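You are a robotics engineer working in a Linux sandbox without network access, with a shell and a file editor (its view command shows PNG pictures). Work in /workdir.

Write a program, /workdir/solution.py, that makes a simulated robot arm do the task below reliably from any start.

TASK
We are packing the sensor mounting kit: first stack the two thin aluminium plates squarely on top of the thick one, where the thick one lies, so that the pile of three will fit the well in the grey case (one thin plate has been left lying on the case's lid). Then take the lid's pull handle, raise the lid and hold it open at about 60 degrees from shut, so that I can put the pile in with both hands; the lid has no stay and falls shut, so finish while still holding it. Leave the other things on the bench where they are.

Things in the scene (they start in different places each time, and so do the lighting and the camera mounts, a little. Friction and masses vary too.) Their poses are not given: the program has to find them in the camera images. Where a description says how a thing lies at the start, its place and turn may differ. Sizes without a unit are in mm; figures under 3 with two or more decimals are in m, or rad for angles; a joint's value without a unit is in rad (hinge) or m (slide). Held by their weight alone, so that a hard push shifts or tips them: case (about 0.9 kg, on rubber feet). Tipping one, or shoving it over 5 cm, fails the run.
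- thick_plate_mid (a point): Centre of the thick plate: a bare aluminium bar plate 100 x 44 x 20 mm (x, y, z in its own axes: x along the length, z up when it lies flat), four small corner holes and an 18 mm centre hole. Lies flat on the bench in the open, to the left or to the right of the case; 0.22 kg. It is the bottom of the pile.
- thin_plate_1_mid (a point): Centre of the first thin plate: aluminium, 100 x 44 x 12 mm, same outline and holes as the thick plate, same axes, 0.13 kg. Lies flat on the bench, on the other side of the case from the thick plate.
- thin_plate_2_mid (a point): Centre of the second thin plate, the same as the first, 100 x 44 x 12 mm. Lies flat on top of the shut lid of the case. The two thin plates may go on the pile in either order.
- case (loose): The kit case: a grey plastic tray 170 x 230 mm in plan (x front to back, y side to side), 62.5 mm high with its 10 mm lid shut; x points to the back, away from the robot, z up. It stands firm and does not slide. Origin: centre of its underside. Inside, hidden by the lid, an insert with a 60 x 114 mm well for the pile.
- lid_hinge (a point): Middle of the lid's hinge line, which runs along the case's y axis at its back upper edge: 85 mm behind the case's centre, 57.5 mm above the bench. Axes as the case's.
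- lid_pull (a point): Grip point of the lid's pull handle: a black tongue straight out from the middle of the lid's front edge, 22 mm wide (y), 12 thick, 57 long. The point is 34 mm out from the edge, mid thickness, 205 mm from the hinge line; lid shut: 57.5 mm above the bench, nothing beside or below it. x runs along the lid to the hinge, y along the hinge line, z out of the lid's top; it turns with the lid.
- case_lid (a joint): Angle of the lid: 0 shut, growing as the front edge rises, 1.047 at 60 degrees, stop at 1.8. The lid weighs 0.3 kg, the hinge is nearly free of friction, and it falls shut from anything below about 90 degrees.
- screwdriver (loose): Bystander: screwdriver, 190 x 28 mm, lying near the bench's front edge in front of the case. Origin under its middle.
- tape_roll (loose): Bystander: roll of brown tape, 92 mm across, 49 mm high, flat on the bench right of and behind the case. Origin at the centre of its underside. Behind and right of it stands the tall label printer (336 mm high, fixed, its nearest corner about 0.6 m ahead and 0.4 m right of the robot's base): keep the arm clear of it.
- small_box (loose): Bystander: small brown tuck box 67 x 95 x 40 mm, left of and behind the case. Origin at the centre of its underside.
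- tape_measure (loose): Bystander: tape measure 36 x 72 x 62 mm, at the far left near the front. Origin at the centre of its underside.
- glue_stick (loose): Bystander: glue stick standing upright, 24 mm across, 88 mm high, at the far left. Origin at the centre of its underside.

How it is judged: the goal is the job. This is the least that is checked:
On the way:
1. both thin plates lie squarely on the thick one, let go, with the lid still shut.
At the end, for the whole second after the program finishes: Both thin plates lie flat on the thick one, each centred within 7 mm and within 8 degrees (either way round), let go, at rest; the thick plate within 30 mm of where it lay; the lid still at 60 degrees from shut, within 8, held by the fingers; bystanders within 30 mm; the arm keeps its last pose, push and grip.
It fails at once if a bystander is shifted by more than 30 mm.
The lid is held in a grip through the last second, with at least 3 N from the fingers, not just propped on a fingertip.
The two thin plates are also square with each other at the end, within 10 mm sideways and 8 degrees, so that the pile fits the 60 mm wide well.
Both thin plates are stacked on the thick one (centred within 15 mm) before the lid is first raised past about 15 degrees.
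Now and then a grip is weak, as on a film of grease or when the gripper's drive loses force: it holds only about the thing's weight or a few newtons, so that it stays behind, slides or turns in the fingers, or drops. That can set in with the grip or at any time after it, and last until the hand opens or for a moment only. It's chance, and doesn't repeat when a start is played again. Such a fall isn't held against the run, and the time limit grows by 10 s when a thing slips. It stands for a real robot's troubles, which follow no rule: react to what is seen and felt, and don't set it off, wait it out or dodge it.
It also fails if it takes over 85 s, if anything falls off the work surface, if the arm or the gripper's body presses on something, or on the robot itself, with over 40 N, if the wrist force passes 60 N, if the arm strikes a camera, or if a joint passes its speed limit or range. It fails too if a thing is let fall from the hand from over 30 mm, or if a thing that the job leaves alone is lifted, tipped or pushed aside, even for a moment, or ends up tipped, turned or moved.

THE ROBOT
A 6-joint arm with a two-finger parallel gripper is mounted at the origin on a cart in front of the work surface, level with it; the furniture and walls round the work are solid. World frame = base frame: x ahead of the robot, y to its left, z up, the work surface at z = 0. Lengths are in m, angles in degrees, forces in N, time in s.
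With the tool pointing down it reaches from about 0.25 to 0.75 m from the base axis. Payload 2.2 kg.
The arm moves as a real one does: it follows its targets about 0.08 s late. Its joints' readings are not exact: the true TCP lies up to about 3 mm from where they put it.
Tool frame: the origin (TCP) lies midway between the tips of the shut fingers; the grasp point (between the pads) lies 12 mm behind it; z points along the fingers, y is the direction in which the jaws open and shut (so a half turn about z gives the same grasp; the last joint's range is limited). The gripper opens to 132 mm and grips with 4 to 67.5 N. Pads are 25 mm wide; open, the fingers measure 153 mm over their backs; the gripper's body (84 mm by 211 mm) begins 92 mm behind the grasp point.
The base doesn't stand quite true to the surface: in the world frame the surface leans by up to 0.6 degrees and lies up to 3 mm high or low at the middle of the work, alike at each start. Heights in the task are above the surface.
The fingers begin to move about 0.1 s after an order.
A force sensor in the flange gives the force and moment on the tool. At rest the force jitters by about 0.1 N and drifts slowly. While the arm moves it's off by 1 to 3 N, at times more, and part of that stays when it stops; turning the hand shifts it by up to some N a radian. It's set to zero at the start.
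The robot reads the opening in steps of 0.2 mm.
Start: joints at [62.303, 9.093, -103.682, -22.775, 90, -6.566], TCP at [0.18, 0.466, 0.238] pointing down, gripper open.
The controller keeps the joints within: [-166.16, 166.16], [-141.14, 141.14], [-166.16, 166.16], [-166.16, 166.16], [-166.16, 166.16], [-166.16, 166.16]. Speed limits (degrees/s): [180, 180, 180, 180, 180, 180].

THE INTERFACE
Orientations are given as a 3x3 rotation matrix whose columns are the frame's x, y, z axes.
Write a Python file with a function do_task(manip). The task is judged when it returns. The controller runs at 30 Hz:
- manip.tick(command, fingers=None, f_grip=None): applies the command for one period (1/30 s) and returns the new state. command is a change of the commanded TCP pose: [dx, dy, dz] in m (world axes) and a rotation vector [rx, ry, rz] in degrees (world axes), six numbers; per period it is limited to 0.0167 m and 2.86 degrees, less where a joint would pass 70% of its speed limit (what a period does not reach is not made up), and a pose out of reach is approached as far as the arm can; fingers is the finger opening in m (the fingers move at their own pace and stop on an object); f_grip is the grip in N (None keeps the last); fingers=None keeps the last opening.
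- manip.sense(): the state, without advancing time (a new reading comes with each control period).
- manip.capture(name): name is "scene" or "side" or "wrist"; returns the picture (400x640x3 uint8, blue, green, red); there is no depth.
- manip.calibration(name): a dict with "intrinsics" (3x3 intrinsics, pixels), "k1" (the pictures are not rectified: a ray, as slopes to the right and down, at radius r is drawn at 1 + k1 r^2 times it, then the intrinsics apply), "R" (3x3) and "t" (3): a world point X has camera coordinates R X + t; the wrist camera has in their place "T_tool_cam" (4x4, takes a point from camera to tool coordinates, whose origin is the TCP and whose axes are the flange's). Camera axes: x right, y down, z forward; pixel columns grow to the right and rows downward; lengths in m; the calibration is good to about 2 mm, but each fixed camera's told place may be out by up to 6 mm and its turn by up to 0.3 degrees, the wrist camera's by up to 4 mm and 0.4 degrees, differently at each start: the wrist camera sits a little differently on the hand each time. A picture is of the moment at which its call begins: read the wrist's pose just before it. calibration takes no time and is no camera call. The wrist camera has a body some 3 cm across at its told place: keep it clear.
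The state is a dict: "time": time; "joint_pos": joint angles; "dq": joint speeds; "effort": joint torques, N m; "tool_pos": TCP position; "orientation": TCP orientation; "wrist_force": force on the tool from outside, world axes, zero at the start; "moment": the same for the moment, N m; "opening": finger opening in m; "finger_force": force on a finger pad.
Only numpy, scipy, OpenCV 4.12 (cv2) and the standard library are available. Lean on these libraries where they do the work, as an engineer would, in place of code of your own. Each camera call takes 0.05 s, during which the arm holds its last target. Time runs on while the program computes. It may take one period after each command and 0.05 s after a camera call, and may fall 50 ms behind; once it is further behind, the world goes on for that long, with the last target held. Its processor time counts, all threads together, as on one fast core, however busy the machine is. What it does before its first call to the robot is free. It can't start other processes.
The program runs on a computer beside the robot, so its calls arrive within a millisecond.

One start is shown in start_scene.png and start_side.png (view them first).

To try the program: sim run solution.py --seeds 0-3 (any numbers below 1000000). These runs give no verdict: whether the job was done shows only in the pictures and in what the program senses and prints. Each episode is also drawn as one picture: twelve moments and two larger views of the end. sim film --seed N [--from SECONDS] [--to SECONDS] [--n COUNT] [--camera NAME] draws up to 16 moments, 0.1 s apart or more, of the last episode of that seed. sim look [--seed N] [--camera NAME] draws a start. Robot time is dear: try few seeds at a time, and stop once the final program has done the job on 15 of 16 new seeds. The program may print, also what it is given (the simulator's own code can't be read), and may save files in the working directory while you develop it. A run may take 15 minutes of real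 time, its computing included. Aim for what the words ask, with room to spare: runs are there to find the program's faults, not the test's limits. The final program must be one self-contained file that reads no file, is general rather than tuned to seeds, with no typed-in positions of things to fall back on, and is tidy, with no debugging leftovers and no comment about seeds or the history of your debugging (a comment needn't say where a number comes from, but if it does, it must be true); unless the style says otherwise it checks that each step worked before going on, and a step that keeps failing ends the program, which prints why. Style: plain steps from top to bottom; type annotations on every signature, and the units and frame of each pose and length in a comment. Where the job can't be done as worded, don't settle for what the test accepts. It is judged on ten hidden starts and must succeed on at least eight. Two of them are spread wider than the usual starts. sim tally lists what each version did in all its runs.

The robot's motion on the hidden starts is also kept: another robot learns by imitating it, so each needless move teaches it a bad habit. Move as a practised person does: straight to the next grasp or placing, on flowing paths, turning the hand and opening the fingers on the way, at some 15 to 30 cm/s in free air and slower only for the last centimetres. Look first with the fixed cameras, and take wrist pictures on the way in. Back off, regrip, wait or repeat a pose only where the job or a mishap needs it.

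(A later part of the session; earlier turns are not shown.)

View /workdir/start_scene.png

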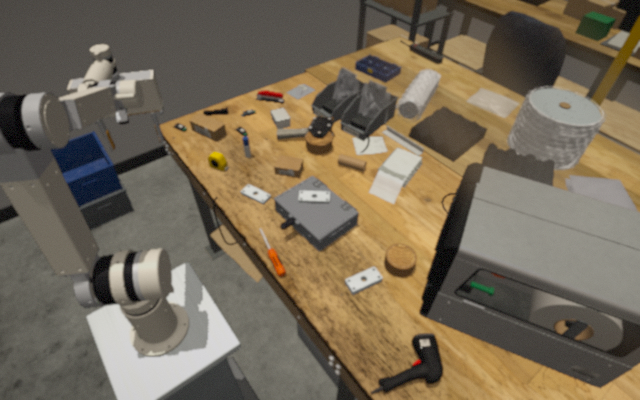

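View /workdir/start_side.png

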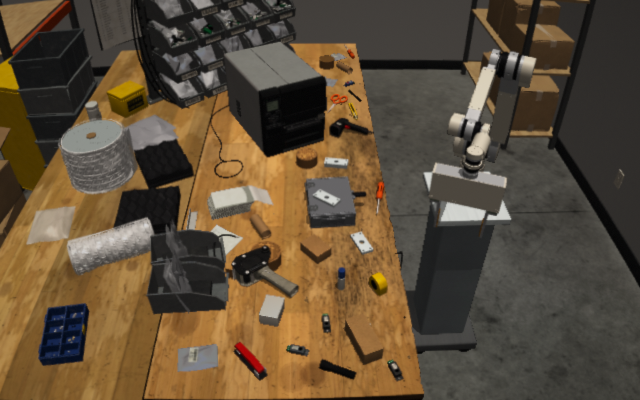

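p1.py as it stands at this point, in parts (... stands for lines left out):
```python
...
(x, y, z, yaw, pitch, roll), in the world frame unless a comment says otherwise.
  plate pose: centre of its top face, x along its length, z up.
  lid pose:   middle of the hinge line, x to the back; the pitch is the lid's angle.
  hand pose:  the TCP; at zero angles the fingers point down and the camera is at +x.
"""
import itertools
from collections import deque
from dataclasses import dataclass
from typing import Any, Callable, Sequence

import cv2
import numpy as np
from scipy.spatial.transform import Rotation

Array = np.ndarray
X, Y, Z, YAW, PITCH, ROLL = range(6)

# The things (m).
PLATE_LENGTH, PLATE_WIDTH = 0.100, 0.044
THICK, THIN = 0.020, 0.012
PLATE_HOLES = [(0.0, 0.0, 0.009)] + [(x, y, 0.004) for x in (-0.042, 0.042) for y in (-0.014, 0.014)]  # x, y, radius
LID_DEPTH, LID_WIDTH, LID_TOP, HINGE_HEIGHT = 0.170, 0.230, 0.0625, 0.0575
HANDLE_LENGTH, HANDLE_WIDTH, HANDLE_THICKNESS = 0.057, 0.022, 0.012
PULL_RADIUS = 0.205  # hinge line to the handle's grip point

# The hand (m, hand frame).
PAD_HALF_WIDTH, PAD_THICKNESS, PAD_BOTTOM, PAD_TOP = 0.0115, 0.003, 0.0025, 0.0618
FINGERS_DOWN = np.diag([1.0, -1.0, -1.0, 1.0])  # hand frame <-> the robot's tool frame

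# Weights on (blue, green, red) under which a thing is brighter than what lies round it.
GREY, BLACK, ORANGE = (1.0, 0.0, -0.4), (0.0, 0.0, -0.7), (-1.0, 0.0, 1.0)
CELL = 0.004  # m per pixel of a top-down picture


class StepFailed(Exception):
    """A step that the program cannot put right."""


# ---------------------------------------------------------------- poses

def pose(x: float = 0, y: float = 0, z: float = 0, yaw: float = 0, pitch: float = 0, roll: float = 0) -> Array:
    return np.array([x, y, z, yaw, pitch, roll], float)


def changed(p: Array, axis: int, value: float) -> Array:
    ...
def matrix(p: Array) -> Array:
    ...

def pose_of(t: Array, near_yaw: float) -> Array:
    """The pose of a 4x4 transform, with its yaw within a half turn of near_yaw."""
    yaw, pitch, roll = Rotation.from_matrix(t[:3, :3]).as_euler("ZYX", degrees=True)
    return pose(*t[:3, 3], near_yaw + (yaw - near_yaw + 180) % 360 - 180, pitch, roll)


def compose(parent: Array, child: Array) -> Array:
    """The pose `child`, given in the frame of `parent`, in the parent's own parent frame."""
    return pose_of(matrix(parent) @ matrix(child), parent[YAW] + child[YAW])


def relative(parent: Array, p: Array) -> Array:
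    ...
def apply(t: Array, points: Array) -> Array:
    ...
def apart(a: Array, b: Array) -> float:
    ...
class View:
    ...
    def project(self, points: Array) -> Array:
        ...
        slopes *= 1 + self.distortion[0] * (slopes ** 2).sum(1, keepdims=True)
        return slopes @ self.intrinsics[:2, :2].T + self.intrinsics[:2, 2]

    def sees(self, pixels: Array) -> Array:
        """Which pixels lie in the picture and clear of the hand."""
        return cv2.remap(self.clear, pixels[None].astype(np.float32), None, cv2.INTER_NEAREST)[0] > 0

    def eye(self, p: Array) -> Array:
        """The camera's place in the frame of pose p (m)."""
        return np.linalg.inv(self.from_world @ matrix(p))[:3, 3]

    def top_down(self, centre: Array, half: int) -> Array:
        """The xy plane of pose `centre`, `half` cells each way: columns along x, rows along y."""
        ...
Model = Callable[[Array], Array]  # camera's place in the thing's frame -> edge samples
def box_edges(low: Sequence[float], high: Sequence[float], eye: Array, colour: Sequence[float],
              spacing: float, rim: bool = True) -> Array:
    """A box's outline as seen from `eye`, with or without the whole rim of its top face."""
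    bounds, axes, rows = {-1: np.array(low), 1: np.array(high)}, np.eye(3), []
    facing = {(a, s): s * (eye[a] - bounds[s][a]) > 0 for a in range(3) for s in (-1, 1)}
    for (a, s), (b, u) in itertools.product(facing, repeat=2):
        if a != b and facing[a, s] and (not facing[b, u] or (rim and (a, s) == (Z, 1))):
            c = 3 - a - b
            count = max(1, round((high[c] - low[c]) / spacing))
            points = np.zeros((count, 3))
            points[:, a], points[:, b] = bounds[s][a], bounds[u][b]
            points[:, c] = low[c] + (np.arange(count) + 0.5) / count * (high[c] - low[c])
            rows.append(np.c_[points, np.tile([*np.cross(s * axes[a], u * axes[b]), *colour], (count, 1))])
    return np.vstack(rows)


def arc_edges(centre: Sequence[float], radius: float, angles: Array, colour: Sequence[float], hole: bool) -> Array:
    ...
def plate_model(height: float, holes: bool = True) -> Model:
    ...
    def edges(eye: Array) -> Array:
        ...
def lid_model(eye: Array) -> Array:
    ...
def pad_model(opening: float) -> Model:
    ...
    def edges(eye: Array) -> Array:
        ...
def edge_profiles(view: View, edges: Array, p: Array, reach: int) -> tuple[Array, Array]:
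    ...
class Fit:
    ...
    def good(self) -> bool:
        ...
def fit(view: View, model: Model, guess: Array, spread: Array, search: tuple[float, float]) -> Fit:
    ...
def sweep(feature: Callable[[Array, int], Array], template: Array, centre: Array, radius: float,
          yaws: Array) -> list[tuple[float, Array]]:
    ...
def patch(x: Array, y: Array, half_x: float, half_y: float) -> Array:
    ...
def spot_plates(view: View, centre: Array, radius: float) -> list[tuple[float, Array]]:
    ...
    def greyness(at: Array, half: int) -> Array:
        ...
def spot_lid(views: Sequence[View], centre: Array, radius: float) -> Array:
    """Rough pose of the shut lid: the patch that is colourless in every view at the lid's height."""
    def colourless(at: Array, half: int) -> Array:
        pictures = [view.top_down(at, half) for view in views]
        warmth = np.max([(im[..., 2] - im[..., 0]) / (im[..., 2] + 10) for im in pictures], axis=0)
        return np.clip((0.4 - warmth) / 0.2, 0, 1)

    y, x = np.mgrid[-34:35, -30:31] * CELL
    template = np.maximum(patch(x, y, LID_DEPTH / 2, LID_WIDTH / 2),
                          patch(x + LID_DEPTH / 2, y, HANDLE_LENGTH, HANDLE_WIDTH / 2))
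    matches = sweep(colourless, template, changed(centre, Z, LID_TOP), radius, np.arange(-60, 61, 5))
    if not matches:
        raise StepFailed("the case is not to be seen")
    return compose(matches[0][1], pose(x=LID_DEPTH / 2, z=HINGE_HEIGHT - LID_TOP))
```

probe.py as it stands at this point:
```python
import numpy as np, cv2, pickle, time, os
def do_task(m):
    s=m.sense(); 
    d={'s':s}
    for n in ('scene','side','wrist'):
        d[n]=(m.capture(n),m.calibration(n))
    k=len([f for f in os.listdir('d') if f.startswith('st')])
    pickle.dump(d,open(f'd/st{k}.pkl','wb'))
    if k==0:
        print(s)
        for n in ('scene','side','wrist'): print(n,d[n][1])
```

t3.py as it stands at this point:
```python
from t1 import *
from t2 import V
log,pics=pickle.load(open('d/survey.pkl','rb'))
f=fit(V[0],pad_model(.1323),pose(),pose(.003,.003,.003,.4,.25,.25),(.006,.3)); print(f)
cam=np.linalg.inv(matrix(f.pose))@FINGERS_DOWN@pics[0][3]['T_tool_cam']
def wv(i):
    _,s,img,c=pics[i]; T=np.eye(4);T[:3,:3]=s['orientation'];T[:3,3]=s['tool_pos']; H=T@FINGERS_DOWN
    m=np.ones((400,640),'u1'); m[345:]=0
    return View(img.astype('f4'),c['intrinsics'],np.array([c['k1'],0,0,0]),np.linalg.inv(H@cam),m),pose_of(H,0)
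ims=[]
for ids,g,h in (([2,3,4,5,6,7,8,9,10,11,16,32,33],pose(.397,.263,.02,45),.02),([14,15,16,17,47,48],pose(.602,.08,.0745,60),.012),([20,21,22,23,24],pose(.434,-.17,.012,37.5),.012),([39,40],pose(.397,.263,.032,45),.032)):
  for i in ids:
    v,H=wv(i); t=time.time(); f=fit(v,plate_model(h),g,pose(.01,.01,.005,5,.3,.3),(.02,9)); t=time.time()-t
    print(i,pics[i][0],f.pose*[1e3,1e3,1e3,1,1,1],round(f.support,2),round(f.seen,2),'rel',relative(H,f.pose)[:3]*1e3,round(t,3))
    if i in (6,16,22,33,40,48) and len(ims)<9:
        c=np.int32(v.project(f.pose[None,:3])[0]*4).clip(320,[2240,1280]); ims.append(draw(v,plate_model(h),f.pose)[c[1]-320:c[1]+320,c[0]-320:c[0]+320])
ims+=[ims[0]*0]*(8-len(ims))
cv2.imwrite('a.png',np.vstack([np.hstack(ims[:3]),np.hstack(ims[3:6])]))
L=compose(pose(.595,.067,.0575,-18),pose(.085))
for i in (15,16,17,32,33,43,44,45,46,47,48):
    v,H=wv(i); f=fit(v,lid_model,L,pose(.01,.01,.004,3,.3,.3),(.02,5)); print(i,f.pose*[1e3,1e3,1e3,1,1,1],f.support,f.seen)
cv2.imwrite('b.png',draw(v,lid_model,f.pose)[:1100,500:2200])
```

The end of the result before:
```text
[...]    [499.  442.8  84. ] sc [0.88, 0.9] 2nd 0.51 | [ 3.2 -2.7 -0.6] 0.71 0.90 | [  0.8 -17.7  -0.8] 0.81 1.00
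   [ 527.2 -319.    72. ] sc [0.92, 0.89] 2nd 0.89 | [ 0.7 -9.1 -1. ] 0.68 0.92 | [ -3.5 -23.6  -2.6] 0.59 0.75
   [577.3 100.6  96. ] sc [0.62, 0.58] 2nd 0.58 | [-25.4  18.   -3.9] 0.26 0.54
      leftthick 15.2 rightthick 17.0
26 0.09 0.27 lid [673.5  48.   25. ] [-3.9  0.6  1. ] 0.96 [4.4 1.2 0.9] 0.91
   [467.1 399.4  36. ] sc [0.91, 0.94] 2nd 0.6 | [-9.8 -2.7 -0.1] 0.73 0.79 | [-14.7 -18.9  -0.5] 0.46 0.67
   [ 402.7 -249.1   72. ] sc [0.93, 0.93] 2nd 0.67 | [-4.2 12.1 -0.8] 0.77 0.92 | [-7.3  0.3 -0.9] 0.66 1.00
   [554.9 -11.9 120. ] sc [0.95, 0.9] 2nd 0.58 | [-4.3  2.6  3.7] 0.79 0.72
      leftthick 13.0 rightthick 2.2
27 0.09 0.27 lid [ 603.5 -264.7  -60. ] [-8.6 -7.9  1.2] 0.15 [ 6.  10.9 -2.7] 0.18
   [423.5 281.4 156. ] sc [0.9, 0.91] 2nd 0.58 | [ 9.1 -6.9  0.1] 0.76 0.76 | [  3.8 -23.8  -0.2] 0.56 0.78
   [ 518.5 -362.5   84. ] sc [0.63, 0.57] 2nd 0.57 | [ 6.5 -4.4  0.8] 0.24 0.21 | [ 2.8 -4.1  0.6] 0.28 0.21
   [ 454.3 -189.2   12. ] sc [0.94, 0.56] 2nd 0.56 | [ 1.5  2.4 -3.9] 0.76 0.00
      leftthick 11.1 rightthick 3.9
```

```bash
cd /workdir; python3 - <<'E'
s=open('p1.py').read()
s=s.replace("return np.clip((0.4 - warmth) / 0.2, 0, 1)","return np.tanh((0.3 - warmth) / 0.2)")
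s=s.replace('''PULL_RADIUS = 0.205  # hinge line to the handle's grip point
''','''PULL_RADIUS = 0.205  # hinge line to the handle's grip point
PRINTER_CORNER = np.array([0.59, -0.39])  # world x, y of the fixed printer's nearest corner
''')
s=s.replace('''FINGERS_DOWN =''','''FINGER_BOX = (0.016, 0.016, 0.105)  # half width, thickness and length of a box round one finger
BODY_BOX = (0.044, 0.106, 0.100)  # half sizes in x and y of the gripper's body, and the z of its underside
FINGERS_DOWN =''')
s=s.replace('''# Weights on''','''# The arm (m): shoulder height, wrist link, wrist to TCP, and the sideways offset of the wrist.
SHOULDER_HEIGHT, WRIST_LINK, TOOL_LENGTH, WRIST_OFFSET = 0.2472, 0.1677, 0.2614, 0.0572
ARM_SPAN = (0.17, 0.66)  # shoulder to fourth joint, elbow tightly folded and nearly straight
TWIST_LIMIT = 155.0  # degrees of the last joint that are used

# The motion.
PERIOD = 1 / 30
FAST, LIFT, SLOW, CREEP = 0.28, 0.22, 0.08, 0.025  # m/s
TURN_RATE = 70.0  # degrees/s
TRAVEL_HEIGHT = 0.110  # world z of the TCP, clear of everything in the working area
PLATE_OPENING, HANDLE_OPENING = 0.066, 0.052
PLATE_DEPTH, HANDLE_DEPTH = 0.009, 0.015  # fingertips past the plate's top, past the handle's middle
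GRIP = 40.0  # N
LID_ANGLE = 60.0
SQUARE_SHIFT, SQUARE_TURN = 0.004, 4.0  # how far a stacked plate may lie off the thick one
ATTEMPTS = 4

# Weights on''')
s=s.replace('''# ---------------------------------------------------------------- poses''','''class Mishap(Exception):
    """A step that went wrong and is worth another attempt."""


# ---------------------------------------------------------------- poses''')
s=s.replace('''def compose(''','''def raised(p: Array, height: float) -> Array:
    """The pose moved up by `height` (m) in its parent frame."""
    return changed(p, Z, p[Z] + height)


def facing(plate: Array, yaw: float) -> Array:
    """The same plate, described from the end that is nearer to `yaw`."""
    half_turns = round((yaw - plate[YAW]) / 180)
    return compose(plate, pose(yaw=180 * half_turns))


def compose(''')
s=s.replace("    facing = {(a, s)","    shown = {(a, s)").replace("product(facing,","product(shown,").replace("facing[a, s] and (not facing[b, u]","shown[a, s] and (not shown[b, u]")
s=s.replace('''    def eye(self''','''    def hide(self, p: Array, low: Sequence[float], high: Sequence[float]) -> None:
        """Marks what a box covers; its corners (m) are in the frame of pose p."""
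        corners = self.project(apply(matrix(p), np.array(list(itertools.product(*zip(low, high))))))
        cv2.fillConvexPoly(self.clear, cv2.convexHull(np.int32(corners.round())), 0)

    def eye(self''')
open('p1.py','w').write(s)
E
cat > p2.py <<'E'


# ---------------------------------------------------------------- the robot

class Robot:
    """The hand follows a lead point that runs along a route of straight legs. The command is a
    moving average of the lead point, which rounds the corners and eases every start and stop."""

    EASING = np.hanning(15)[1:-1] / np.hanning(15).sum()

    def __init__(self, manip: Any) -> None:
        self.manip = manip
        self.state = manip.sense()
        self.command = pose()
        self.command = self.hand
        self.trail = deque([self.command] * len(self.EASING), maxlen=len(self.EASING))
        self.route: list[tuple[Array, float]] = []  # hand pose, speed (m/s)
        self.fingers = self.state["opening"]
        self.held_width: float | None = None  # while set, losing the thing raises a Mishap
        self.forces = deque([self.state["wrist_force"]] * 4, maxlen=4)
        self.lens = manip.calibration("wrist")
        self.camera = FINGERS_DOWN @ self.lens["T_tool_cam"]  # camera to hand frame

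    @property
    def hand(self) -> Array:
        """The measured hand pose."""
        tool = np.eye(4)
        tool[:3, :3], tool[:3, 3] = self.state["orientation"], self.state["tool_pos"]
        return pose_of(tool @ FINGERS_DOWN, self.command[YAW])

    @property
    def lead(self) -> Array:
        return self.trail[-1]

    def step(self) -> None:
        """One control period."""
        lead, time_left = self.lead, PERIOD
        while self.route and time_left > 0:
            goal, speed = self.route[0]
            time_needed = leg_time(lead, goal, speed)
            if time_needed <= time_left:
                lead = self.route.pop(0)[0]
            else:
                lead = lead + (goal - lead) * time_left / time_needed
            time_left -= time_needed
        self.trail.append(lead)
        target = self.EASING @ np.array(self.trail)
        turn = Rotation.from_matrix(matrix(target)[:3, :3] @ matrix(self.command)[:3, :3].T)
        self.state = self.manip.tick(np.r_[target[:3] - self.command[:3], turn.as_rotvec(degrees=True)],
                                     fingers=self.fingers, f_grip=GRIP)
        self.command = target
        self.forces.append(self.state["wrist_force"])
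        if self.held_width is not None and abs(self.state["opening"] - self.held_width) > 0.004:
            self.held_width = None
            self.stop(self.command)
            raise Mishap("it slipped out of the fingers")

    def run(self, until: Callable[[], bool] = lambda: False) -> bool:
        """Follows the route; True if `until` came true before its end."""
        while not until():
            if not self.route and leg_time(self.command, self.lead, FAST) < 0.001:
                return False
            self.step()
        return True

    def run_to_contact(self, force: float, until: Callable[[], bool] = lambda: False) -> bool:
        """Follows the route downwards; stops, and is True, if something pushes back with `force` (N)."""
        at_rest = np.mean(self.forces, axis=0)[Z]

        def touching() -> bool:
            return self.state["wrist_force"][Z] - at_rest > force

        self.run(lambda: touching() or until())
        if touching():
            self.stop(changed(self.command, Z, self.hand[Z]))
        return touching()

    def wait(self, seconds: float, until: Callable[[], bool] = lambda: False) -> None:
        for _ in range(round(seconds / PERIOD)):
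            if until():
                return
            self.step()

    def stop(self, at: Array) -> None:
        """Drops the route and stays at this hand pose."""
        self.route = []
        self.trail.extend([at] * len(self.trail))

    def travel(self, goal: Array, speed: float = FAST) -> None:
        """Sets a route to a hand pose above the things, rising first if the hand is down among them."""
        clear = min(TRAVEL_HEIGHT, goal[Z])
        self.route = [(changed(self.lead, Z, clear), LIFT)] if self.lead[Z] < clear - 0.005 else []
        self.route.append((goal, speed))

    def grip(self, width: float) -> None:
        """Shuts the fingers on a thing of this width (m) and checks that they hold it firmly."""
        self.fingers = 0.0
        self.wait(0.8, lambda: self.state["finger_force"] > 0.8 * GRIP)
        if abs(self.state["opening"] - width) > 0.003 or self.state["finger_force"] < 0.5 * GRIP:
            raise Mishap(f"no firm grip: {1000 * self.state['opening']:.0f} mm, {self.state['finger_force']:.0f} N")
        self.held_width = width

    def release(self, opening: float) -> None:
        """Opens the fingers to `opening` (m) and waits until they are most of the way there."""
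        self.held_width, self.fingers = None, opening
        self.wait(0.8, lambda: self.state["opening"] > opening - 0.01)

    def fixed_view(self, name: str) -> View:
        lens, from_world = self.manip.calibration(name), np.eye(4)
        from_world[:3, :3], from_world[:3, 3] = lens["R"], lens["t"]
        return View(np.float32(self.manip.capture(name)), lens["intrinsics"], np.array([lens["k1"], 0, 0, 0]),
                    from_world, np.ones(PICTURE, np.uint8))

    def wrist_frame(self, held: Array | None = None) -> View:
        """What the wrist camera can see from here, without a picture; `held` is a plate in the hand frame."""
        hand, gap = self.hand, self.state["opening"] / 2 - 0.001
        view = View(np.empty(0), self.lens["intrinsics"], np.array([self.lens["k1"], 0, 0, 0]),
                    np.linalg.inv(matrix(hand) @ self.camera), np.ones(PICTURE, np.uint8))
        x, y, z = BODY_BOX
        view.hide(hand, (-x, -y, z), (x, y, z))
        x, y, z = FINGER_BOX
        for side in (-1, 1):
            view.hide(hand, (-x, side * gap, 0), (x, side * (gap + y), z))
        if held is not None:
            x, y = PLATE_LENGTH / 2 + 0.003, PLATE_WIDTH / 2 + 0.002
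            view.hide(compose(hand, held), (-x, -y, -THIN), (x, y, 0))
        return view

    def wrist_view(self) -> View:
        self.state = self.manip.sense()
        image = np.float32(self.manip.capture("wrist"))
        return replace(self.wrist_frame(), image=image)

    def run_into_view(self, model: Model, thing: Array, near: Array, within: float, share: float,
                      held: Array | None = None) -> None:
        """Follows the route until the hand is `within` (m) of `near` and this share of the thing shows."""
        def in_view() -> bool:
            if np.linalg.norm(self.hand[:3] - near[:3]) > within:
                return False
            view = self.wrist_frame(held)
            return view.sees(view.project(apply(matrix(thing), model(view.eye(thing))[:, :3]))).mean() >= share

        self.run(in_view)

    def calibrate_wrist_camera(self) -> None:
        """Corrects the camera's place on the hand by where it sees the finger pads."""
        view = self.wrist_view()
        hues = replace(view, image=150 * view.image / (view.image[..., 2:] + 10), from_world=np.linalg.inv(self.camera),
                       clear=np.ones(PICTURE, np.uint8))
        pads = fit(hues, pad_model(self.state["opening"]), pose(), pose(0.003, 0.003, 0.003, 0.4, 0.25, 0.25), (0.006, 0.3))
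        if not pads.good:
            raise StepFailed("the wrist camera does not show the finger pads")
        self.camera = np.linalg.inv(matrix(pads.pose)) @ self.camera


def leg_time(a: Array, b: Array, speed: float) -> float:
    """Seconds that the lead point takes between two hand poses at this speed (m/s)."""
    return float(max(np.linalg.norm(b[:3] - a[:3]) / speed, np.linalg.norm(b[3:] - a[3:]) / TURN_RATE))


def arm_angle_and_span(hand: Array) -> tuple[float, float]:
    """For a hand pose: the first joint's angle (degrees), and the distance (m) from shoulder to fourth joint."""
    up = matrix(hand)[:3, Z]
    wrist = hand[:3] + TOOL_LENGTH * up
    angle = np.arctan2(wrist[Y], wrist[X]) - np.arcsin(WRIST_OFFSET / np.hypot(*wrist[:2]))
    in_plane = np.array([[np.cos(angle), np.sin(angle), 0], [0, 0, 1]])  # outwards, upwards
    back = np.array([[0, -1], [1, 0]]) @ in_plane @ up
    joint = in_plane @ wrist + WRIST_LINK * back / np.linalg.norm(back) - (0, SHOULDER_HEIGHT)
    return float(np.degrees(angle)), float(np.linalg.norm(joint))


# ---------------------------------------------------------------- the bench

@dataclass
class Bench:
    """What is known of the things; all poses are in the world frame."""
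    lid: Array
    thick: Array
    loose: list[Array]  # the thin plates still to be stacked, the next one first
    thick_measured: bool = False  # by the wrist camera, since the last mishap

    @property
    def pile_height(self) -> float:
        return THICK + THIN * (2 - len(self.loose))

    @property
    def pile_top(self) -> Array:
        return raised(self.thick, self.pile_height - THICK)


def survey(robot: Robot) -> tuple[Array, Array, Array, Array, bool]:
    """From the fixed cameras: the lid, the plates left of, on and right of the case, and whether
    the left one looks the thicker."""
    views = [robot.fixed_view("scene"), robot.fixed_view("side")]
    ahead = pose(x=0.5)  # the middle of the arm's reach
    rough = spot_lid(views, ahead, 0.25)
    fits = [fit(view, lid_model, rough, pose(0.01, 0.01, 0.0003, 3, 0.01, 0.01), (0.015, 4)) for view in views]
    if not any(f.good for f in fits):
        raise StepFailed("the case is not to be seen")
    lid = np.mean([f.pose for f in fits if f.good], axis=0)
    case = compose(lid, pose(x=-LID_DEPTH / 2))

    def measure(name: str, matches: list[tuple[float, Array]], top: float, height: float) -> list[Fit]:
        """The best match fitted in each view as a plate of this height with its top at z = `top`."""
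        if not matches:
            raise StepFailed(f"no plate is to be seen {name} the case")
        guess = changed(max(matches, key=lambda match: match[0])[1], Z, top)
        return [fit(view, plate_model(height, holes=False), guess, pose(0.02, 0.02, 0.0003, 6, 0.01, 0.01), (0.025, 9))
                for view in views]

    def on_case(p: Array, margin: float) -> bool:
        return bool(np.all(abs(relative(case, p)[:2]) < np.array([LID_DEPTH, LID_WIDTH]) / 2 + margin))

    on_lid = [m for view in views for m in spot_plates(view, changed(case, Z, LID_TOP + THIN), 0.14) if on_case(m[1], 0)]
    middle = measure("on", on_lid, LID_TOP + THIN, THIN)
    # Each camera also shows the lid's plate in front of the bench beside the case; that is no plate.
    beside = [(score, p) for view in views for score, p in spot_plates(view, changed(ahead, Z, (THICK + THIN) / 2), 0.5)
              if 0.3 < p[X] < 0.7 and not on_case(p, 0.02)
              and np.linalg.norm(np.diff(view.project(np.array([p[:3], middle[0].pose[:3]])), axis=0)) > 12]
    sides = [("left of", [m for m in beside if m[1][Y] > case[Y]]), ("right of", [m for m in beside if m[1][Y] < case[Y]])]

    def misfit(plates: list[list[Fit]]) -> float:
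        """At the right heights the edges fit, and the two cameras differ alike on all three plates."""
        parallax = [scene.pose[Y] - side.pose[Y] for scene, side in plates + [middle]]
        return np.std(parallax) / 0.02 - sum(f.support for fits in plates for f in fits)

    cases = {left_thick: [measure(*side, height, height) for side, height in zip(sides, (THICK, THIN)[::step])]
             for left_thick, step in ((True, 1), (False, -1))}
    left_thick = misfit(cases[True]) < misfit(cases[False])
    left, right, centre = [np.average([f.pose for f in fits], axis=0, weights=[f.support ** 2 + 1e-6 for f in fits])
                           for fits in cases[left_thick] + [middle]]
    return lid, left, centre, right, left_thick


def assign(lid: Array, left: Array, middle: Array, right: Array, left_thick: bool) -> Bench:
    """The plates' parts in the job; the thin ones are taken in the order in which the hand comes to them."""
    if left_thick:
        return Bench(lid, left, [middle, changed(right, Z, THIN)])
    return Bench(lid, changed(right, Z, THICK), [left, middle])


def best_yaw(start: Array, bench: Bench, carrying: bool) -> float:
    """Which way round to take the next plate (or, when carrying, the pile): the way that leaves the
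    least turning for the rest of the job."""
    stops = [stop for plate in bench.loose for stop in (plate, bench.thick)][carrying:]
    choices = [[changed(stop, YAW, yaw) for yaw in stop[YAW] % 180 + np.array([-360, -180, 0, 180])
                if abs(yaw - arm_angle_and_span(stop)[0]) < TWIST_LIMIT] for stop in stops]

    def cost(path: tuple[Array, ...]) -> float:
        """Roughly in seconds."""
        legs = list(zip((start, *path), (*path, bench.lid)))
        total = sum(leg_time(a, b, FAST) + 0.5 * abs(b[YAW] - a[YAW]) / TURN_RATE for a, b in legs)
        total += 5 * sum(apart(compose(p, pose(x=0.08)), PRINTER_CORNER) < 0.07 for p in path)  # the wrist camera
        if not bench.thick_measured:  # coming backwards, the hand hides the pile from its camera
            plate, pile = legs[not carrying]
            total += 1.5 * (relative(pile, plate)[X] > 0.6 * apart(pile, plate))
        return total

    return min(itertools.product(*choices), key=cost)[0][YAW]


# ---------------------------------------------------------------- the plates

NEAR = pose(0.01, 0.01, 0.004, 5, 0.3, 0.3)  # spread of a level plate whose place is roughly known
ANYHOW = pose(0.01, 0.01, 0.01, 8, 6, 6)  # spread of a plate that has fallen


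def level(p: Array) -> Array:
    return pose(*p[:4])


def hover(plate: Array) -> Array:
    """The hand pose from which to go down to a plate."""
    return changed(level(plate), Z, max(TRAVEL_HEIGHT, plate[Z] + 0.045))


def head_for_plate(robot: Robot, bench: Bench) -> None:
    bench.loose[0] = facing(bench.loose[0], best_yaw(robot.lead, bench, carrying=False))
    robot.fingers = PLATE_OPENING
    robot.travel(hover(bench.loose[0]))


def check_left_plate(robot: Robot, left: Array) -> tuple[Array, bool]:
    """On the way past the left plate: its pose by the wrist camera, and whether it is the thick one."""
    robot.run_into_view(plate_model(THICK), left, left, 0.26, 0.9)
    view = robot.wrist_view()
    thick, thin = [fit(view, plate_model(height), changed(left, Z, height), NEAR, (0.02, 8)) for height in (THICK, THIN)]
    if not (thick.good or thin.good):
        raise StepFailed("the wrist camera does not show the left plate")
    is_thick = (thick.pose[Z] + thin.pose[Z] - THICK - THIN) / 0.04 + thick.support - thin.support > 0
    log("left", thick, thin)
    return level((thick if is_thick else thin).pose), is_thick


def pick_plate(robot: Robot, bench: Bench) -> None:
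    """Goes to the next thin plate, measuring it on the way in, and grips it across its middle."""
    plate = bench.loose[0]
    if apart(robot.lead, plate) > 0.015 or abs(facing(plate, robot.lead[YAW]) - robot.lead)[YAW] > 15 or robot.route:
        head_for_plate(robot, bench)
        plate = bench.loose[0]
        robot.run_into_view(plate_model(THIN), plate, hover(plate), 0.06, 0.8)
        seen = fit(robot.wrist_view(), plate_model(THIN), plate, NEAR, (0.02, 8))
        log("pick", seen, seen.pose - plate)
        if not seen.good:
            raise Mishap("the plate is not where it was expected")
        plate = seen.pose
        robot.route = [(hover(plate), FAST)]
    bench.loose[0] = plate = facing(plate, (robot.route[-1][0] if robot.route else robot.lead)[YAW])
    grasp = raised(level(plate), -PLATE_DEPTH)
    robot.route += [(changed(grasp, Z, min(robot.lead[Z], grasp[Z] + 0.02)), LIFT), (grasp, SLOW)]
    if robot.run_to_contact(8.0, lambda: robot.command[Z] < grasp[Z] + 0.001) and robot.hand[Z] > plate[Z] - 0.004:
        raise Mishap("the fingers came down on something")
    robot.grip(PLATE_WIDTH)


def place_plate(robot: Robot, bench: Bench) -> None:
    """Carries the plate to the pile, measuring both on the way in, and sets it down by touch."""
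    held = pose(z=PLATE_DEPTH)  # the plate in the hand frame
    bench.thick = facing(bench.thick, best_yaw(robot.lead, bench, carrying=True))
    pile, above = plate_model(bench.pile_height), hover(bench.pile_top)
    if bench.thick_measured:
        robot.travel(above)
        robot.run(lambda: np.linalg.norm(robot.hand[:3] - above[:3]) < 0.10)
    else:  # straight above it, the held plate would hide the pile
        robot.travel(compose(above, pose(x=-0.05, z=0.01)))
        robot.run_into_view(pile, bench.pile_top, above, 0.15, 0.7, held)
    view = robot.wrist_view()
    in_hand = fit(view, plate_model(THIN), compose(robot.hand, held), pose(0.005, 0.001, 0.002, 0.5, 3, 0.3), (0.008, 1))
    log("held", in_hand, relative(robot.hand, in_hand.pose))
    if in_hand.good:
        held = relative(robot.hand, in_hand.pose)
        held[PITCH:] *= abs(held[PITCH:]) > 2.5  # smaller tilts are lost in the measurement's noise
    if not bench.thick_measured:
        seen = fit(replace(view, clear=robot.wrist_frame(held).clear), pile, bench.pile_top, NEAR, (0.02, 8))
        log("pile", seen, seen.pose - bench.pile_top)
        if not seen.good:
            raise StepFailed("the pile is not where it was expected")
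        bench.thick, bench.thick_measured = raised(level(seen.pose), THICK - bench.pile_height), True

    down = compose(raised(bench.pile_top, THIN), relative(held, pose()))  # the hand as the plate touches
    robot.travel(changed(down, Z, TRAVEL_HEIGHT))
    robot.route += [(raised(down, 0.02), LIFT), (raised(down, 0.004), SLOW), (raised(down, -0.008), CREEP)]
    if not robot.run_to_contact(8.0, lambda: robot.command[Z] < down[Z] + 0.004):
        robot.run_to_contact(3.0)
    log("contact", robot.hand - down)
    robot.release(PLATE_OPENING)


def check_stacked(robot: Robot, bench: Bench) -> bool:
    """As the hand rises: does the plate lie squarely on the pile? Notes where it does lie."""
    wanted = raised(bench.pile_top, THIN)
    robot.route = [(hover(robot.lead), LIFT)]
    robot.run(lambda: robot.command[Z] > wanted[Z] + 0.005)
    seen = fit(robot.wrist_view(), plate_model(THIN), wanted, NEAR, (0.012, 8))
    log("stacked", seen, relative(wanted, seen.pose))
    if not seen.good or abs(seen.pose[Z] - wanted[Z]) > THIN / 2:
        raise Mishap("the plate is not on the pile")
    bench.loose[0] = seen.pose
    return apart(seen.pose, wanted) < SQUARE_SHIFT and abs(seen.pose - wanted)[YAW] < SQUARE_TURN


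def find_plate_again(robot: Robot, bench: Bench) -> Array:
    """After a mishap: where the plate lies, by the wrist camera from here, then from higher up,
    then by the fixed cameras."""
    def search(view: View, radius: float, spread: Array) -> Array | None:
        tops = (THIN, bench.pile_height + THIN, LID_TOP + THIN)
        guesses = [p for top in tops for _, p in spot_plates(view, changed(level(robot.hand), Z, top), radius)[:8:2]]
        fits = [fit(view, plate_model(THIN), guess, spread, (0.008, 8)) for guess in guesses]
        pixels = view.project(np.array([p[:3] for p in (bench.pile_top, *bench.loose[1:])]))
        for f in fits: log("  cand", f)
        fits = [f for f in fits if f.good and not any(
            apart(f.pose, p) < 0.02 and abs(f.pose[Z] - p[Z]) < THIN / 2 for p in (bench.pile_top, *bench.loose[1:]))]
        return max(fits, key=lambda f: f.support).pose if fits else None

    robot.stop(robot.command)
    robot.release(PLATE_OPENING)
    robot.wait(0.2)
    plate = search(robot.wrist_view(), 0.12, ANYHOW)
    if plate is None:
        robot.route = [(changed(level(robot.lead), Z, 0.22), LIFT)]
        robot.run()
        plate = search(robot.wrist_view(), 0.25, ANYHOW)
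    for name in ("scene", "side"):
        if plate is None:
            plate = search(robot.fixed_view(name), 0.35, changed(NEAR, Z, 0.0003))
    if plate is None:
        raise StepFailed("the plate is nowhere to be seen")
    return plate


def stack_next_plate(robot: Robot, bench: Bench) -> None:
    for _ in range(ATTEMPTS):
        try:
            pick_plate(robot, bench)
            place_plate(robot, bench)
            if check_stacked(robot, bench):
                bench.loose.pop(0)
                return
            print("the plate lies askew on the pile; setting it again")
            robot.route = []
        except Mishap as mishap:
            print(f"plate: {mishap}")
            bench.loose[0] = find_plate_again(robot, bench)
            if apart(bench.loose[0], bench.thick) < 1.5 * PLATE_LENGTH:
                bench.thick_measured = False
    raise StepFailed(f"a plate could not be stacked in {ATTEMPTS} attempts")


# ---------------------------------------------------------------- the lid

LID_SPREAD = pose(0.01, 0.01, 0.004, 3, 0.3, 0.3)


def on_handle(lid: Array, tilt: float, angle: float) -> Array:
    """The hand pose on the handle of a lid open by `angle`; `tilt` is the hand's pitch on the shut lid."""
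    pull = compose(changed(lid, PITCH, angle), pose(x=-PULL_RADIUS, pitch=tilt))
    return compose(pull, pose(z=-HANDLE_DEPTH))


def best_tilt(lid: Array) -> float:
    """The hand turns with the lid: the tilt that keeps the elbow farthest from folded and from straight."""
    def margin(tilt: float) -> float:
        shut, up = [arm_angle_and_span(on_handle(lid, tilt, angle))[1] for angle in (0, LID_ANGLE)]
        return min(shut - ARM_SPAN[0], ARM_SPAN[1] - up)

    return max(np.arange(-46.0, -13.0, 2.0), key=margin)


def take_handle(robot: Robot, bench: Bench, tilt: float) -> None:
    """Goes to the handle, measuring the lid on the way in, and grips it by its sides."""
    above = changed(on_handle(bench.lid, tilt, 0), Z, TRAVEL_HEIGHT)
    robot.fingers = HANDLE_OPENING
    robot.travel(above, LIFT)
    robot.run_into_view(lid_model, bench.lid, above, 0.05, 0.65)
    seen = fit(robot.wrist_view(), lid_model, bench.lid, LID_SPREAD, (0.02, 4))
    log("lid", seen, seen.pose - bench.lid, tilt)
    if not seen.good:
        raise Mishap("the shut lid is not where it was expected")
    bench.lid = level(seen.pose)
    grasp = on_handle(bench.lid, tilt, 0)
    robot.route = [(changed(grasp, Z, TRAVEL_HEIGHT), LIFT), (raised(grasp, 0.025), 2 * SLOW), (grasp, SLOW)]
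    if robot.run_to_contact(8.0, lambda: robot.command[Z] < grasp[Z] + 0.001):
        raise Mishap("the fingers came down on something")
    robot.grip(HANDLE_WIDTH)


def swing(lid: Array, tilt: float, start: float, end: float) -> list[tuple[Array, float]]:
    """The route along the handle's arc between two lid angles, slower where the elbow is nearly straight."""
    angles = np.linspace(start, end, 21)[1:]
    return [(on_handle(lid, tilt, angle), np.interp(angle, (0.6 * LID_ANGLE, LID_ANGLE), (0.15, 0.06)))
            for angle in angles]


def lid_angle(robot: Robot, lid: Array) -> float | None:
    """The open lid's angle, from where the wrist camera sees its handle; None if it doesn't."""
    seen = fit(robot.wrist_view(), lid_model, changed(lid, PITCH, LID_ANGLE), pose(0.01, 0.003, 0.01, 1, 1, 1), (0.012, 1))
    pull = relative(lid, compose(seen.pose, pose(x=-PULL_RADIUS)))
    log("open", seen, seen.pose - lid)
    return float(np.degrees(np.arctan2(pull[Z], -pull[X]))) if seen.good else None


def open_lid(robot: Robot, bench: Bench) -> None:
    tilt = best_tilt(bench.lid)
    for _ in range(ATTEMPTS):
        try:
            take_handle(robot, bench, tilt)
            robot.route = swing(bench.lid, tilt, 0, LID_ANGLE)
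            robot.run()
            robot.wait(0.2)
            angle = lid_angle(robot, bench.lid)
            robot.step()
            if angle is not None and abs(angle - LID_ANGLE) < 3 and robot.state["finger_force"] > 0.5 * GRIP:
                print(f"holding the lid at {angle:.1f} degrees with {robot.state['finger_force']:.0f} N")
                return
            robot.route = swing(bench.lid, tilt, LID_ANGLE, 0)
            robot.run_to_contact(10.0)
            raise Mishap("the grip was not sound, so the lid was lowered again")
        except Mishap as mishap:
            print(f"lid: {mishap}")
            robot.release(HANDLE_OPENING)
    raise StepFailed(f"the lid could not be held open in {ATTEMPTS} attempts")


# ---------------------------------------------------------------- the job

def do_task(manip: Any) -> None:
    robot = Robot(manip)
    try:
        # 1. Look, before moving.
        robot.calibrate_wrist_camera()
        lid, left, middle, right, left_thick = survey(robot)
        log("survey", lid, left, middle, right, left_thick)

        # 2. Set off for the first plate; the way leads over the left one, which settles which is thick.
        head_for_plate(robot, assign(lid, left, middle, right, left_thick))
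        left, left_thick = check_left_plate(robot, left)
        bench = assign(lid, left, middle, right, left_thick)

        # 3. Stack the thin plates.
        while bench.loose:
            stack_next_plate(robot, bench)
        print("both thin plates are stacked")

        # 4. Raise the lid and keep hold of it.
        open_lid(robot, bench)
    except StepFailed as failure:
        print(f"stopped: {failure}")
E
sed -i 's/from dataclasses import dataclass/from dataclasses import dataclass, replace/; s/^CELL = 0.004/PICTURE = (400, 640)  # rows, columns\nCELL = 0.004/' p1.py
cat > hook.py <<'E'

import pickle, os
_M=None
def _f(a):
    if isinstance(a,Fit): return f"{_f(a.pose)} sup {a.support:.2f} seen {a.seen:.2f}"
    if isinstance(a,np.ndarray) and a.shape==(6,): return "["+" ".join(f"{v:.1f}" for v in a*[1e3,1e3,1e3,1,1,1])+"]"
    return str(a)
def log(*a): print(f"{_M.sense()['time']:.2f}" if _M else "",*map(_f,a))
class Rec:
    def __init__(s,m): s.m=m; s.ticks=[]; s.pics=[]
    def sense(s): return s.m.sense()
    def calibration(s,n): return s.m.calibration(n)
    def tick(s,c,**k):
        st=s.m.tick(c,**k); s.ticks.append((c,k,st)); return st
    def capture(s,n):
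        st=s.m.sense(); im=s.m.capture(n); s.pics.append((n,st,im,s.m.calibration(n))); return im
_do=do_task
def do_task(m):
    global _M
    _M=r=Rec(m)
    try: _do(r)
    finally:
        k=len([f for f in os.listdir('d') if f.startswith('run')]); print('saved',k)
        pickle.dump((r.ticks,r.pics),open(f'd/run{k}.pkl','wb'))
E
cat p1.py p2.py hook.py > dev.py
cat > t5.py <<'E'
import pickle,time,dev
from dev import *
cv2.setNumThreads(1)
class M:
    def __init__(s,d): s.d=d
    def sense(s): return s.d['s']
    def calibration(s,n): return s.d[n][1]
    def capture(s,n): return s.d[n][0]
for k in range(28):
    d=pickle.load(open(f'd/st{k}.pkl','rb')); r=Robot(M(d)); t=time.time(); r.calibrate_wrist_camera()
    o=survey(r); t=time.time()-t; b=assign(*o); t2=time.time(); y=best_yaw(r.lead,b,False); t2=time.time()-t2
    tl=best_tilt(o[0])
    print(k,f'{t:.2f} {t2:.3f}',*[(a[[0,1,3]]*[1e3,1e3,1]).round() for a in o[:4]],o[4],round(y),tl,[round(arm_angle_and_span(on_handle(o[0],tl,a))[1],3) for a in (0,60)])
log_,pics=pickle.load(open('d/survey.pkl','rb')); ims=[]
for i in (6,25,48):
    d={'s':pics[i][1],'wrist':pics[i][2:]}; r=Robot(M(d)); v=r.wrist_frame(pose(z=.0125,x=.002) if i==25 else None); im=pics[i][2].copy(); im[v.clear==0,0]+=90; ims.append(im)
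cv2.imwrite('a.png',np.hstack(ims))
E
OMP_NUM_THREADS=1 python3 t5.py
```

View /workdir/a.png

```text
0 0.71 0.007 [682.  41. -17.] [396. 265.  47.] [603.  77.  63.] [ 436. -168.   37.] True 63 -46.0 [0.253, 0.546]
1 0.81 0.011 [677. -36. -18.] [534. 344. 153.] [564.  42.  64.] [ 498. -269.  148.] False -27 -46.0 [0.239, 0.542]
2 0.71 0.022 [704. -48.  14.] [408. 334. 168.] [607.   6.   9.] [ 452. -329.   70.] True 9 -46.0 [0.25, 0.565]
3 0.71 0.018 [699.  57.  -7.] [401. 249.  -5.] [597.  93. 165.] [ 496. -307.   -3.] True -15 -46.0 [0.253, 0.562]
4 0.67 0.033 [640.  43. -19.] [401. 242. 143.] [571.  54.  98.] [ 499. -262.   15.] True 98 -46.0 [0.224, 0.51]
5 0.66 0.011 [683. -26.  -3.] [536. 280. 127.] [610.  19. 153.] [ 557. -215.   36.] True -27 -46.0 [0.226, 0.545]
6 0.58 0.009 [688.  -2.   9.] [428. 267.  40.] [616. -65.  52.] [ 475. -284.   -1.] False 40 -46.0 [0.227, 0.549]
7 0.52 0.005 [656.  33. -24.] [479. 373.  18.] [581. 111. 152.] [ 494. -293.  132.] False 18 -46.0 [0.248, 0.524]
8 0.53 0.021 [647.  11. -26.] [584. 344. 124.] [540.  74.  81.] [ 453. -333.   45.] False -56 -46.0 [0.24, 0.516]
9 0.60 0.009 [652.  95.  21.] [470. 335.  44.] [596.  48. 153.] [ 426. -225.   46.] False 44 -26.0 [0.203, 0.619]
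10 0.66 0.005 [641.  47.  13.] [464. 429.  59.] [597.  73. 100.] [ 529. -217.  130.] True 100 -20.0 [0.197, 0.633]
11 0.71 0.022 [665.  68.  10.] [393. 270.  96.] [548.  35.  83.] [ 399. -306.   58.] True 83 -46.0 [0.211, 0.532]
12 0.71 0.014 [662. 104.   3.] [532. 350.   8.] [566. 148. 132.] [ 481. -327.  167.] False 8 -46.0 [0.22, 0.534]
13 0.65 0.031 [656.  60.   3.] [484. 324. 120.] [562.  38.  28.] [ 596. -178.   11.] False 120 -46.0 [0.208, 0.524]
14 0.59 0.004 [673.   9.  11.] [527. 290.  27.] [589.  18.  48.] [ 508. -242.  163.] False 27 -46.0 [0.214, 0.536]
15 0.65 0.014 [678. 185.  13.] [437. 245. 103.] [602. 105.  39.] [ 541. -249.   -3.] False 103 -46.0 [0.243, 0.563]
16 0.58 0.025 [678.  39.  16.] [389. 386. 137.] [578.   9.  60.] [ 442. -315.   27.] False 137 -46.0 [0.221, 0.541]
17 0.62 0.007 [689. 112.  24.] [481. 298. 131.] [596.  68.  23.] [ 393. -242.   65.] False 131 -46.0 [0.239, 0.558]
18 0.60 0.007 [663.  81.  -3.] [562. 404.  12.] [577.  49.  36.] [ 424. -344.  119.] False 12 -46.0 [0.223, 0.532]
19 0.67 0.029 [667. -87. -38.] [514. 314. 166.] [627. -29. 104.] [ 481. -364.   28.] False -14 -46.0 [0.272, 0.538]
20 0.79 0.008 [685. -53.  -9.] [444. 228.   7.] [602. -36. 104.] [ 466. -274.   79.] True 104 -46.0 [0.233, 0.549]
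21 0.64 0.019 [639.  12. -28.] [550. 413. 114.] [521.  66.  57.] [ 513. -304.  108.] True 57 -46.0 [0.24, 0.51]
22 0.67 0.013 [700.  10.   5.] [580. 333.  -1.] [615.  24.  21.] [ 412. -355.   38.] False -1 -46.0 [0.238, 0.56]
23 0.67 0.035 [654.  67. -17.] [505. 372.  69.] [581.  58.  29.] [ 439. -317.   -3.] False 69 -46.0 [0.238, 0.525]
24 0.74 0.011 [715. -51.   8.] [589. 227. 121.] [ 625. -121.   25.] [ 481. -352.  127.] True 25 -46.0 [0.254, 0.575]
25 0.57 0.021 [638. -60.  11.] [501. 438.  89.] [575. -79.  51.] [ 530. -312.   67.] True 51 -20.0 [0.206, 0.627]
26 0.65 0.009 [674.  49.  26.] [461. 391.  35.] [557. -14. 119.] [ 402. -246.   71.] False 35 -32.0 [0.229, 0.602]
27 0.67 0.023 [679. 130.  19.] [425. 272. 160.] [606.  74.   4.] [ 472. -160.    7.] False -20 -46.0 [0.23, 0.552]
```

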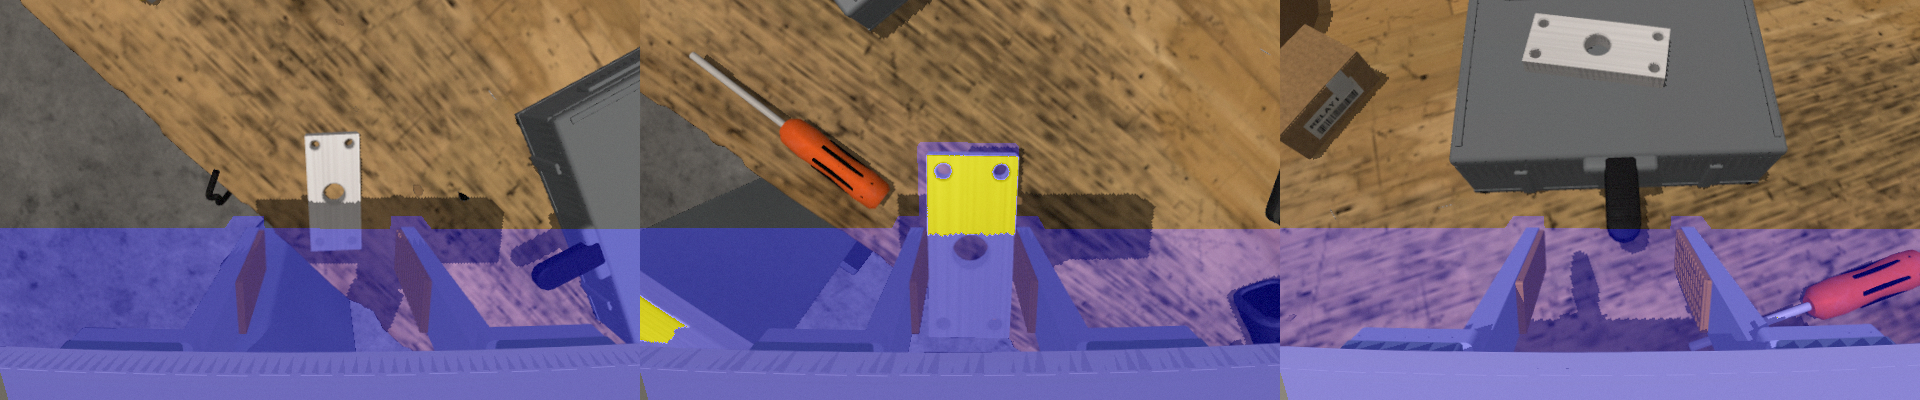

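```bash
cd /workdir; python3 - <<'E'
s=open('p1.py').read()
s=s.replace("BODY_BOX = (0.044, 0.106, 0.100)  # half sizes in x and y of the gripper's body, and the z of its underside","BODY_BOX = (0.011, 0.106, 0.104)  # half sizes in x and y of the gripper body's underside, and its z")
s=s.replace("FINGER_BOX = (0.016, 0.016, 0.105)","FINGER_BOX = (0.015, 0.015, 0.105)")
s=s.replace("ARM_SPAN = (0.17, 0.66)  # shoulder to fourth joint, elbow tightly folded and nearly straight","ARM_SPAN = 0.615  # the farthest that the fourth joint is taken from the shoulder")
open('p1.py','w').write(s)
s=open('p2.py').read()
s=s.replace("view.hide(hand, (-x, -y, z), (x, y, z))","view.hide(hand, (-x, -y, z), (x, y, z))")
a=s.index('    """The hand turns with the lid: the tilt'); b=s.index("def take_handle")
s=s[:a]+'''    """The hand turns with the lid: the most upright start from which the open lid is well within reach."""
    for tilt in range(-20, -45, -1):
        if arm_angle_and_span(on_handle(lid, tilt, LID_ANGLE))[1] < ARM_SPAN:
            break
    return tilt


'''+s[b:]
open('p2.py','w').write(s)
E
cat p1.py p2.py hook.py > dev.py; cat > t6.py <<'E'
from dev import *
np.set_printoptions(precision=0,suppress=True,linewidth=200)
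def ik(h):
    up=matrix(h)[:3,2]; w=h[:3]+TOOL_LENGTH*up; a=np.radians(arm_angle_and_span(h)[0]); P=np.array([[np.cos(a),np.sin(a),0],[0,0,1]])
    b=np.array([[0,-1],[1,0]])@P@up; b/=np.linalg.norm(b); j=P@w+WRIST_LINK*b-(0,SHOULDER_HEIGHT); d=np.linalg.norm(j); L1,L2=.3709,.2933
    q3=-np.arccos((d*d-L1*L1-L2*L2)/(2*L1*L2)); q2=np.arctan2(j[0],j[1])-np.arccos((d*d+L1*L1-L2*L2)/(2*L1*d)); q4=np.arctan2(-b[0],-b[1])-q2+q3
    return np.r_[np.degrees([a,q2,q3,q4]),j[0]*1e3,(j[1]+.247)*1e3]
print(ik(pose(.18,.466,.238,69)))
for x in (.60,.64,.68,.72,.75):
  for y,yaw in ((0,0),(-.08,-40),(.18,15),(0,30)):
    L=pose(x,y,.059,yaw); t=best_tilt(L); R=[on_handle(L,t,0)]+[r[0] for r in swing(L,t,0,60)]; sp=[r[1] for r in swing(L,t,0,60)]
    Q=np.array([ik(h) for h in R]); T=np.array([leg_time(a,b,s) for a,b,s in zip(R,R[1:],sp)])
    print(x,y,yaw,t,ik(changed(R[0],2,.11)),Q[0],Q[-1],(abs(np.diff(Q[:,:4],axis=0))/T[:,None]).max(0),T.sum().round(1))
E
python3 t6.py
```

```text
[  62.    9. -104.  -23.  329.  499.]
0.6 0 0 -20 [ -11.   22. -156. -107.  148.  299.] [ -11.   47. -158. -135.  148.  234.] [ -5.  39. -52.  39. 525. 533.] [  6. 141.  78. 212.] 1.7
0.6 -0.08 -40 -20 [   7.   21. -140.  -85.  226.  315.] [   7.   37. -142. -103.  226.  250.] [-15.  37. -56.  34. 517. 527.] [ 19.  70.  66. 117.] 1.7
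0.6 0.18 15 -22 [   8.   25. -153. -110.  169.  290.] [   8.   47. -153. -132.  169.  225.] [ 12.  42. -46.  40. 541. 534.] [  4. 121.  80. 187.] 1.7
0.6 0 30 -20 [ -31.   17. -143.  -80.  209.  326.] [ -31.   34. -146. -100.  209.  261.] [ -3.  36. -59.  30. 510. 522.] [ 24.  68.  65. 110.] 1.7
0.64 0 0 -25 [ -10.   29. -152. -116.  173.  277.] [ -10.   51. -152. -137.  173.  212.] [ -5.  41. -47.  37. 539. 534.] [  5. 118.  80. 180.] 1.7
0.64 -0.08 -40 -22 [   7.   25. -134.  -85.  261.  308.] [   7.   39. -136. -100.  261.  243.] [-14.  43. -45.  37. 547. 527.] [ 18.  61.  68. 107.] 1.7
0.64 0.18 15 -29 [   7.   35. -150. -124.  189.  258.] [   7.   54. -148. -141.  189.  194.] [ 11.  42. -45.  33. 543. 534.] [  4. 108.  80. 168.] 1.7
0.64 0 30 -20 [ -28.   21. -136.  -78.  247.  324.] [ -28.   35. -138.  -94.  247.  259.] [ -2.  44. -45.  37. 550. 522.] [ 22.  56.  68. 101.] 1.7
0.68 0 0 -32 [ -10.   39. -148. -129.  197.  244.] [ -10.   57. -146. -144.  197.  180.] [ -5.  42. -46.  30. 543. 532.] [  5. 103.  80. 162.] 1.7
0.68 -0.08 -40 -31 [  10.   34. -130.  -95.  286.  273.] [  10.   46. -130. -108.  286.  210.] [-12.  43. -46.  28. 546. 526.] [ 18.  63.  66. 102.] 1.7
0.68 0.18 15 -36 [   5.   44. -145. -135.  213.  224.] [   5.   60. -142. -147.  213.  160.] [ 10.  43. -45.  26. 546. 529.] [  4.  95.  79. 153.] 1.7
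0.68 0 30 -29 [ -30.   28. -134.  -88.  265.  293.] [ -30.   42. -135. -102.  265.  229.] [ -4.  44. -45.  28. 549. 523.] [21. 61. 67. 97.] 1.7
0.72 0 0 -39 [  -9.   48. -142. -138.  224.  208.] [  -9.   62. -139. -149.  224.  146.] [ -5.  43. -45.  23. 547. 526.] [  4.  90.  78. 148.] 1.7
0.72 -0.08 -40 -39 [  12.   42. -125. -103.  316.  238.] [  12.   53. -123. -113.  316.  175.] [-10.  44. -45.  20. 551. 519.] [18. 63. 63. 98.] 1.7
0.72 0.18 15 -43 [   4.   52. -138. -142.  241.  188.] [   4.   65. -134. -151.  241.  126.] [  9.  44. -45.  18. 549. 521.] [  5.  85.  76. 142.] 1.7
0.72 0 30 -38 [ -31.   37. -130.  -98.  288.  256.] [ -31.   50. -129. -110.  288.  193.] [ -5.  44. -46.  19. 550. 517.] [21. 64. 65. 95.] 1.7
0.75 0 0 -44 [  -9.   53. -136. -143.  248.  182.] [  -9.   66. -132. -152.  248.  120.] [ -5.  44. -45.  17. 552. 519.] [  4.  83.  75. 140.] 1.7
0.75 -0.08 -40 -44 [  13.   47. -119. -107.  341.  213.] [  13.   58. -117. -115.  341.  151.] [ -9.  46. -42.  16. 561. 513.] [18. 62. 62. 95.] 1.7
0.75 0.18 15 -44 [   4.   52. -132. -138.  269.  183.] [   4.   65. -128. -146.  269.  121.] [  9.  49. -35.  22. 573. 519.] [  4.  77.  77. 134.] 1.7
0.75 0 30 -44 [ -31.   44. -126. -105.  309.  227.] [ -31.   55. -124. -114.  309.  165.] [ -6.  45. -45.  13. 555. 511.] [20. 64. 64. 93.] 1.7
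```

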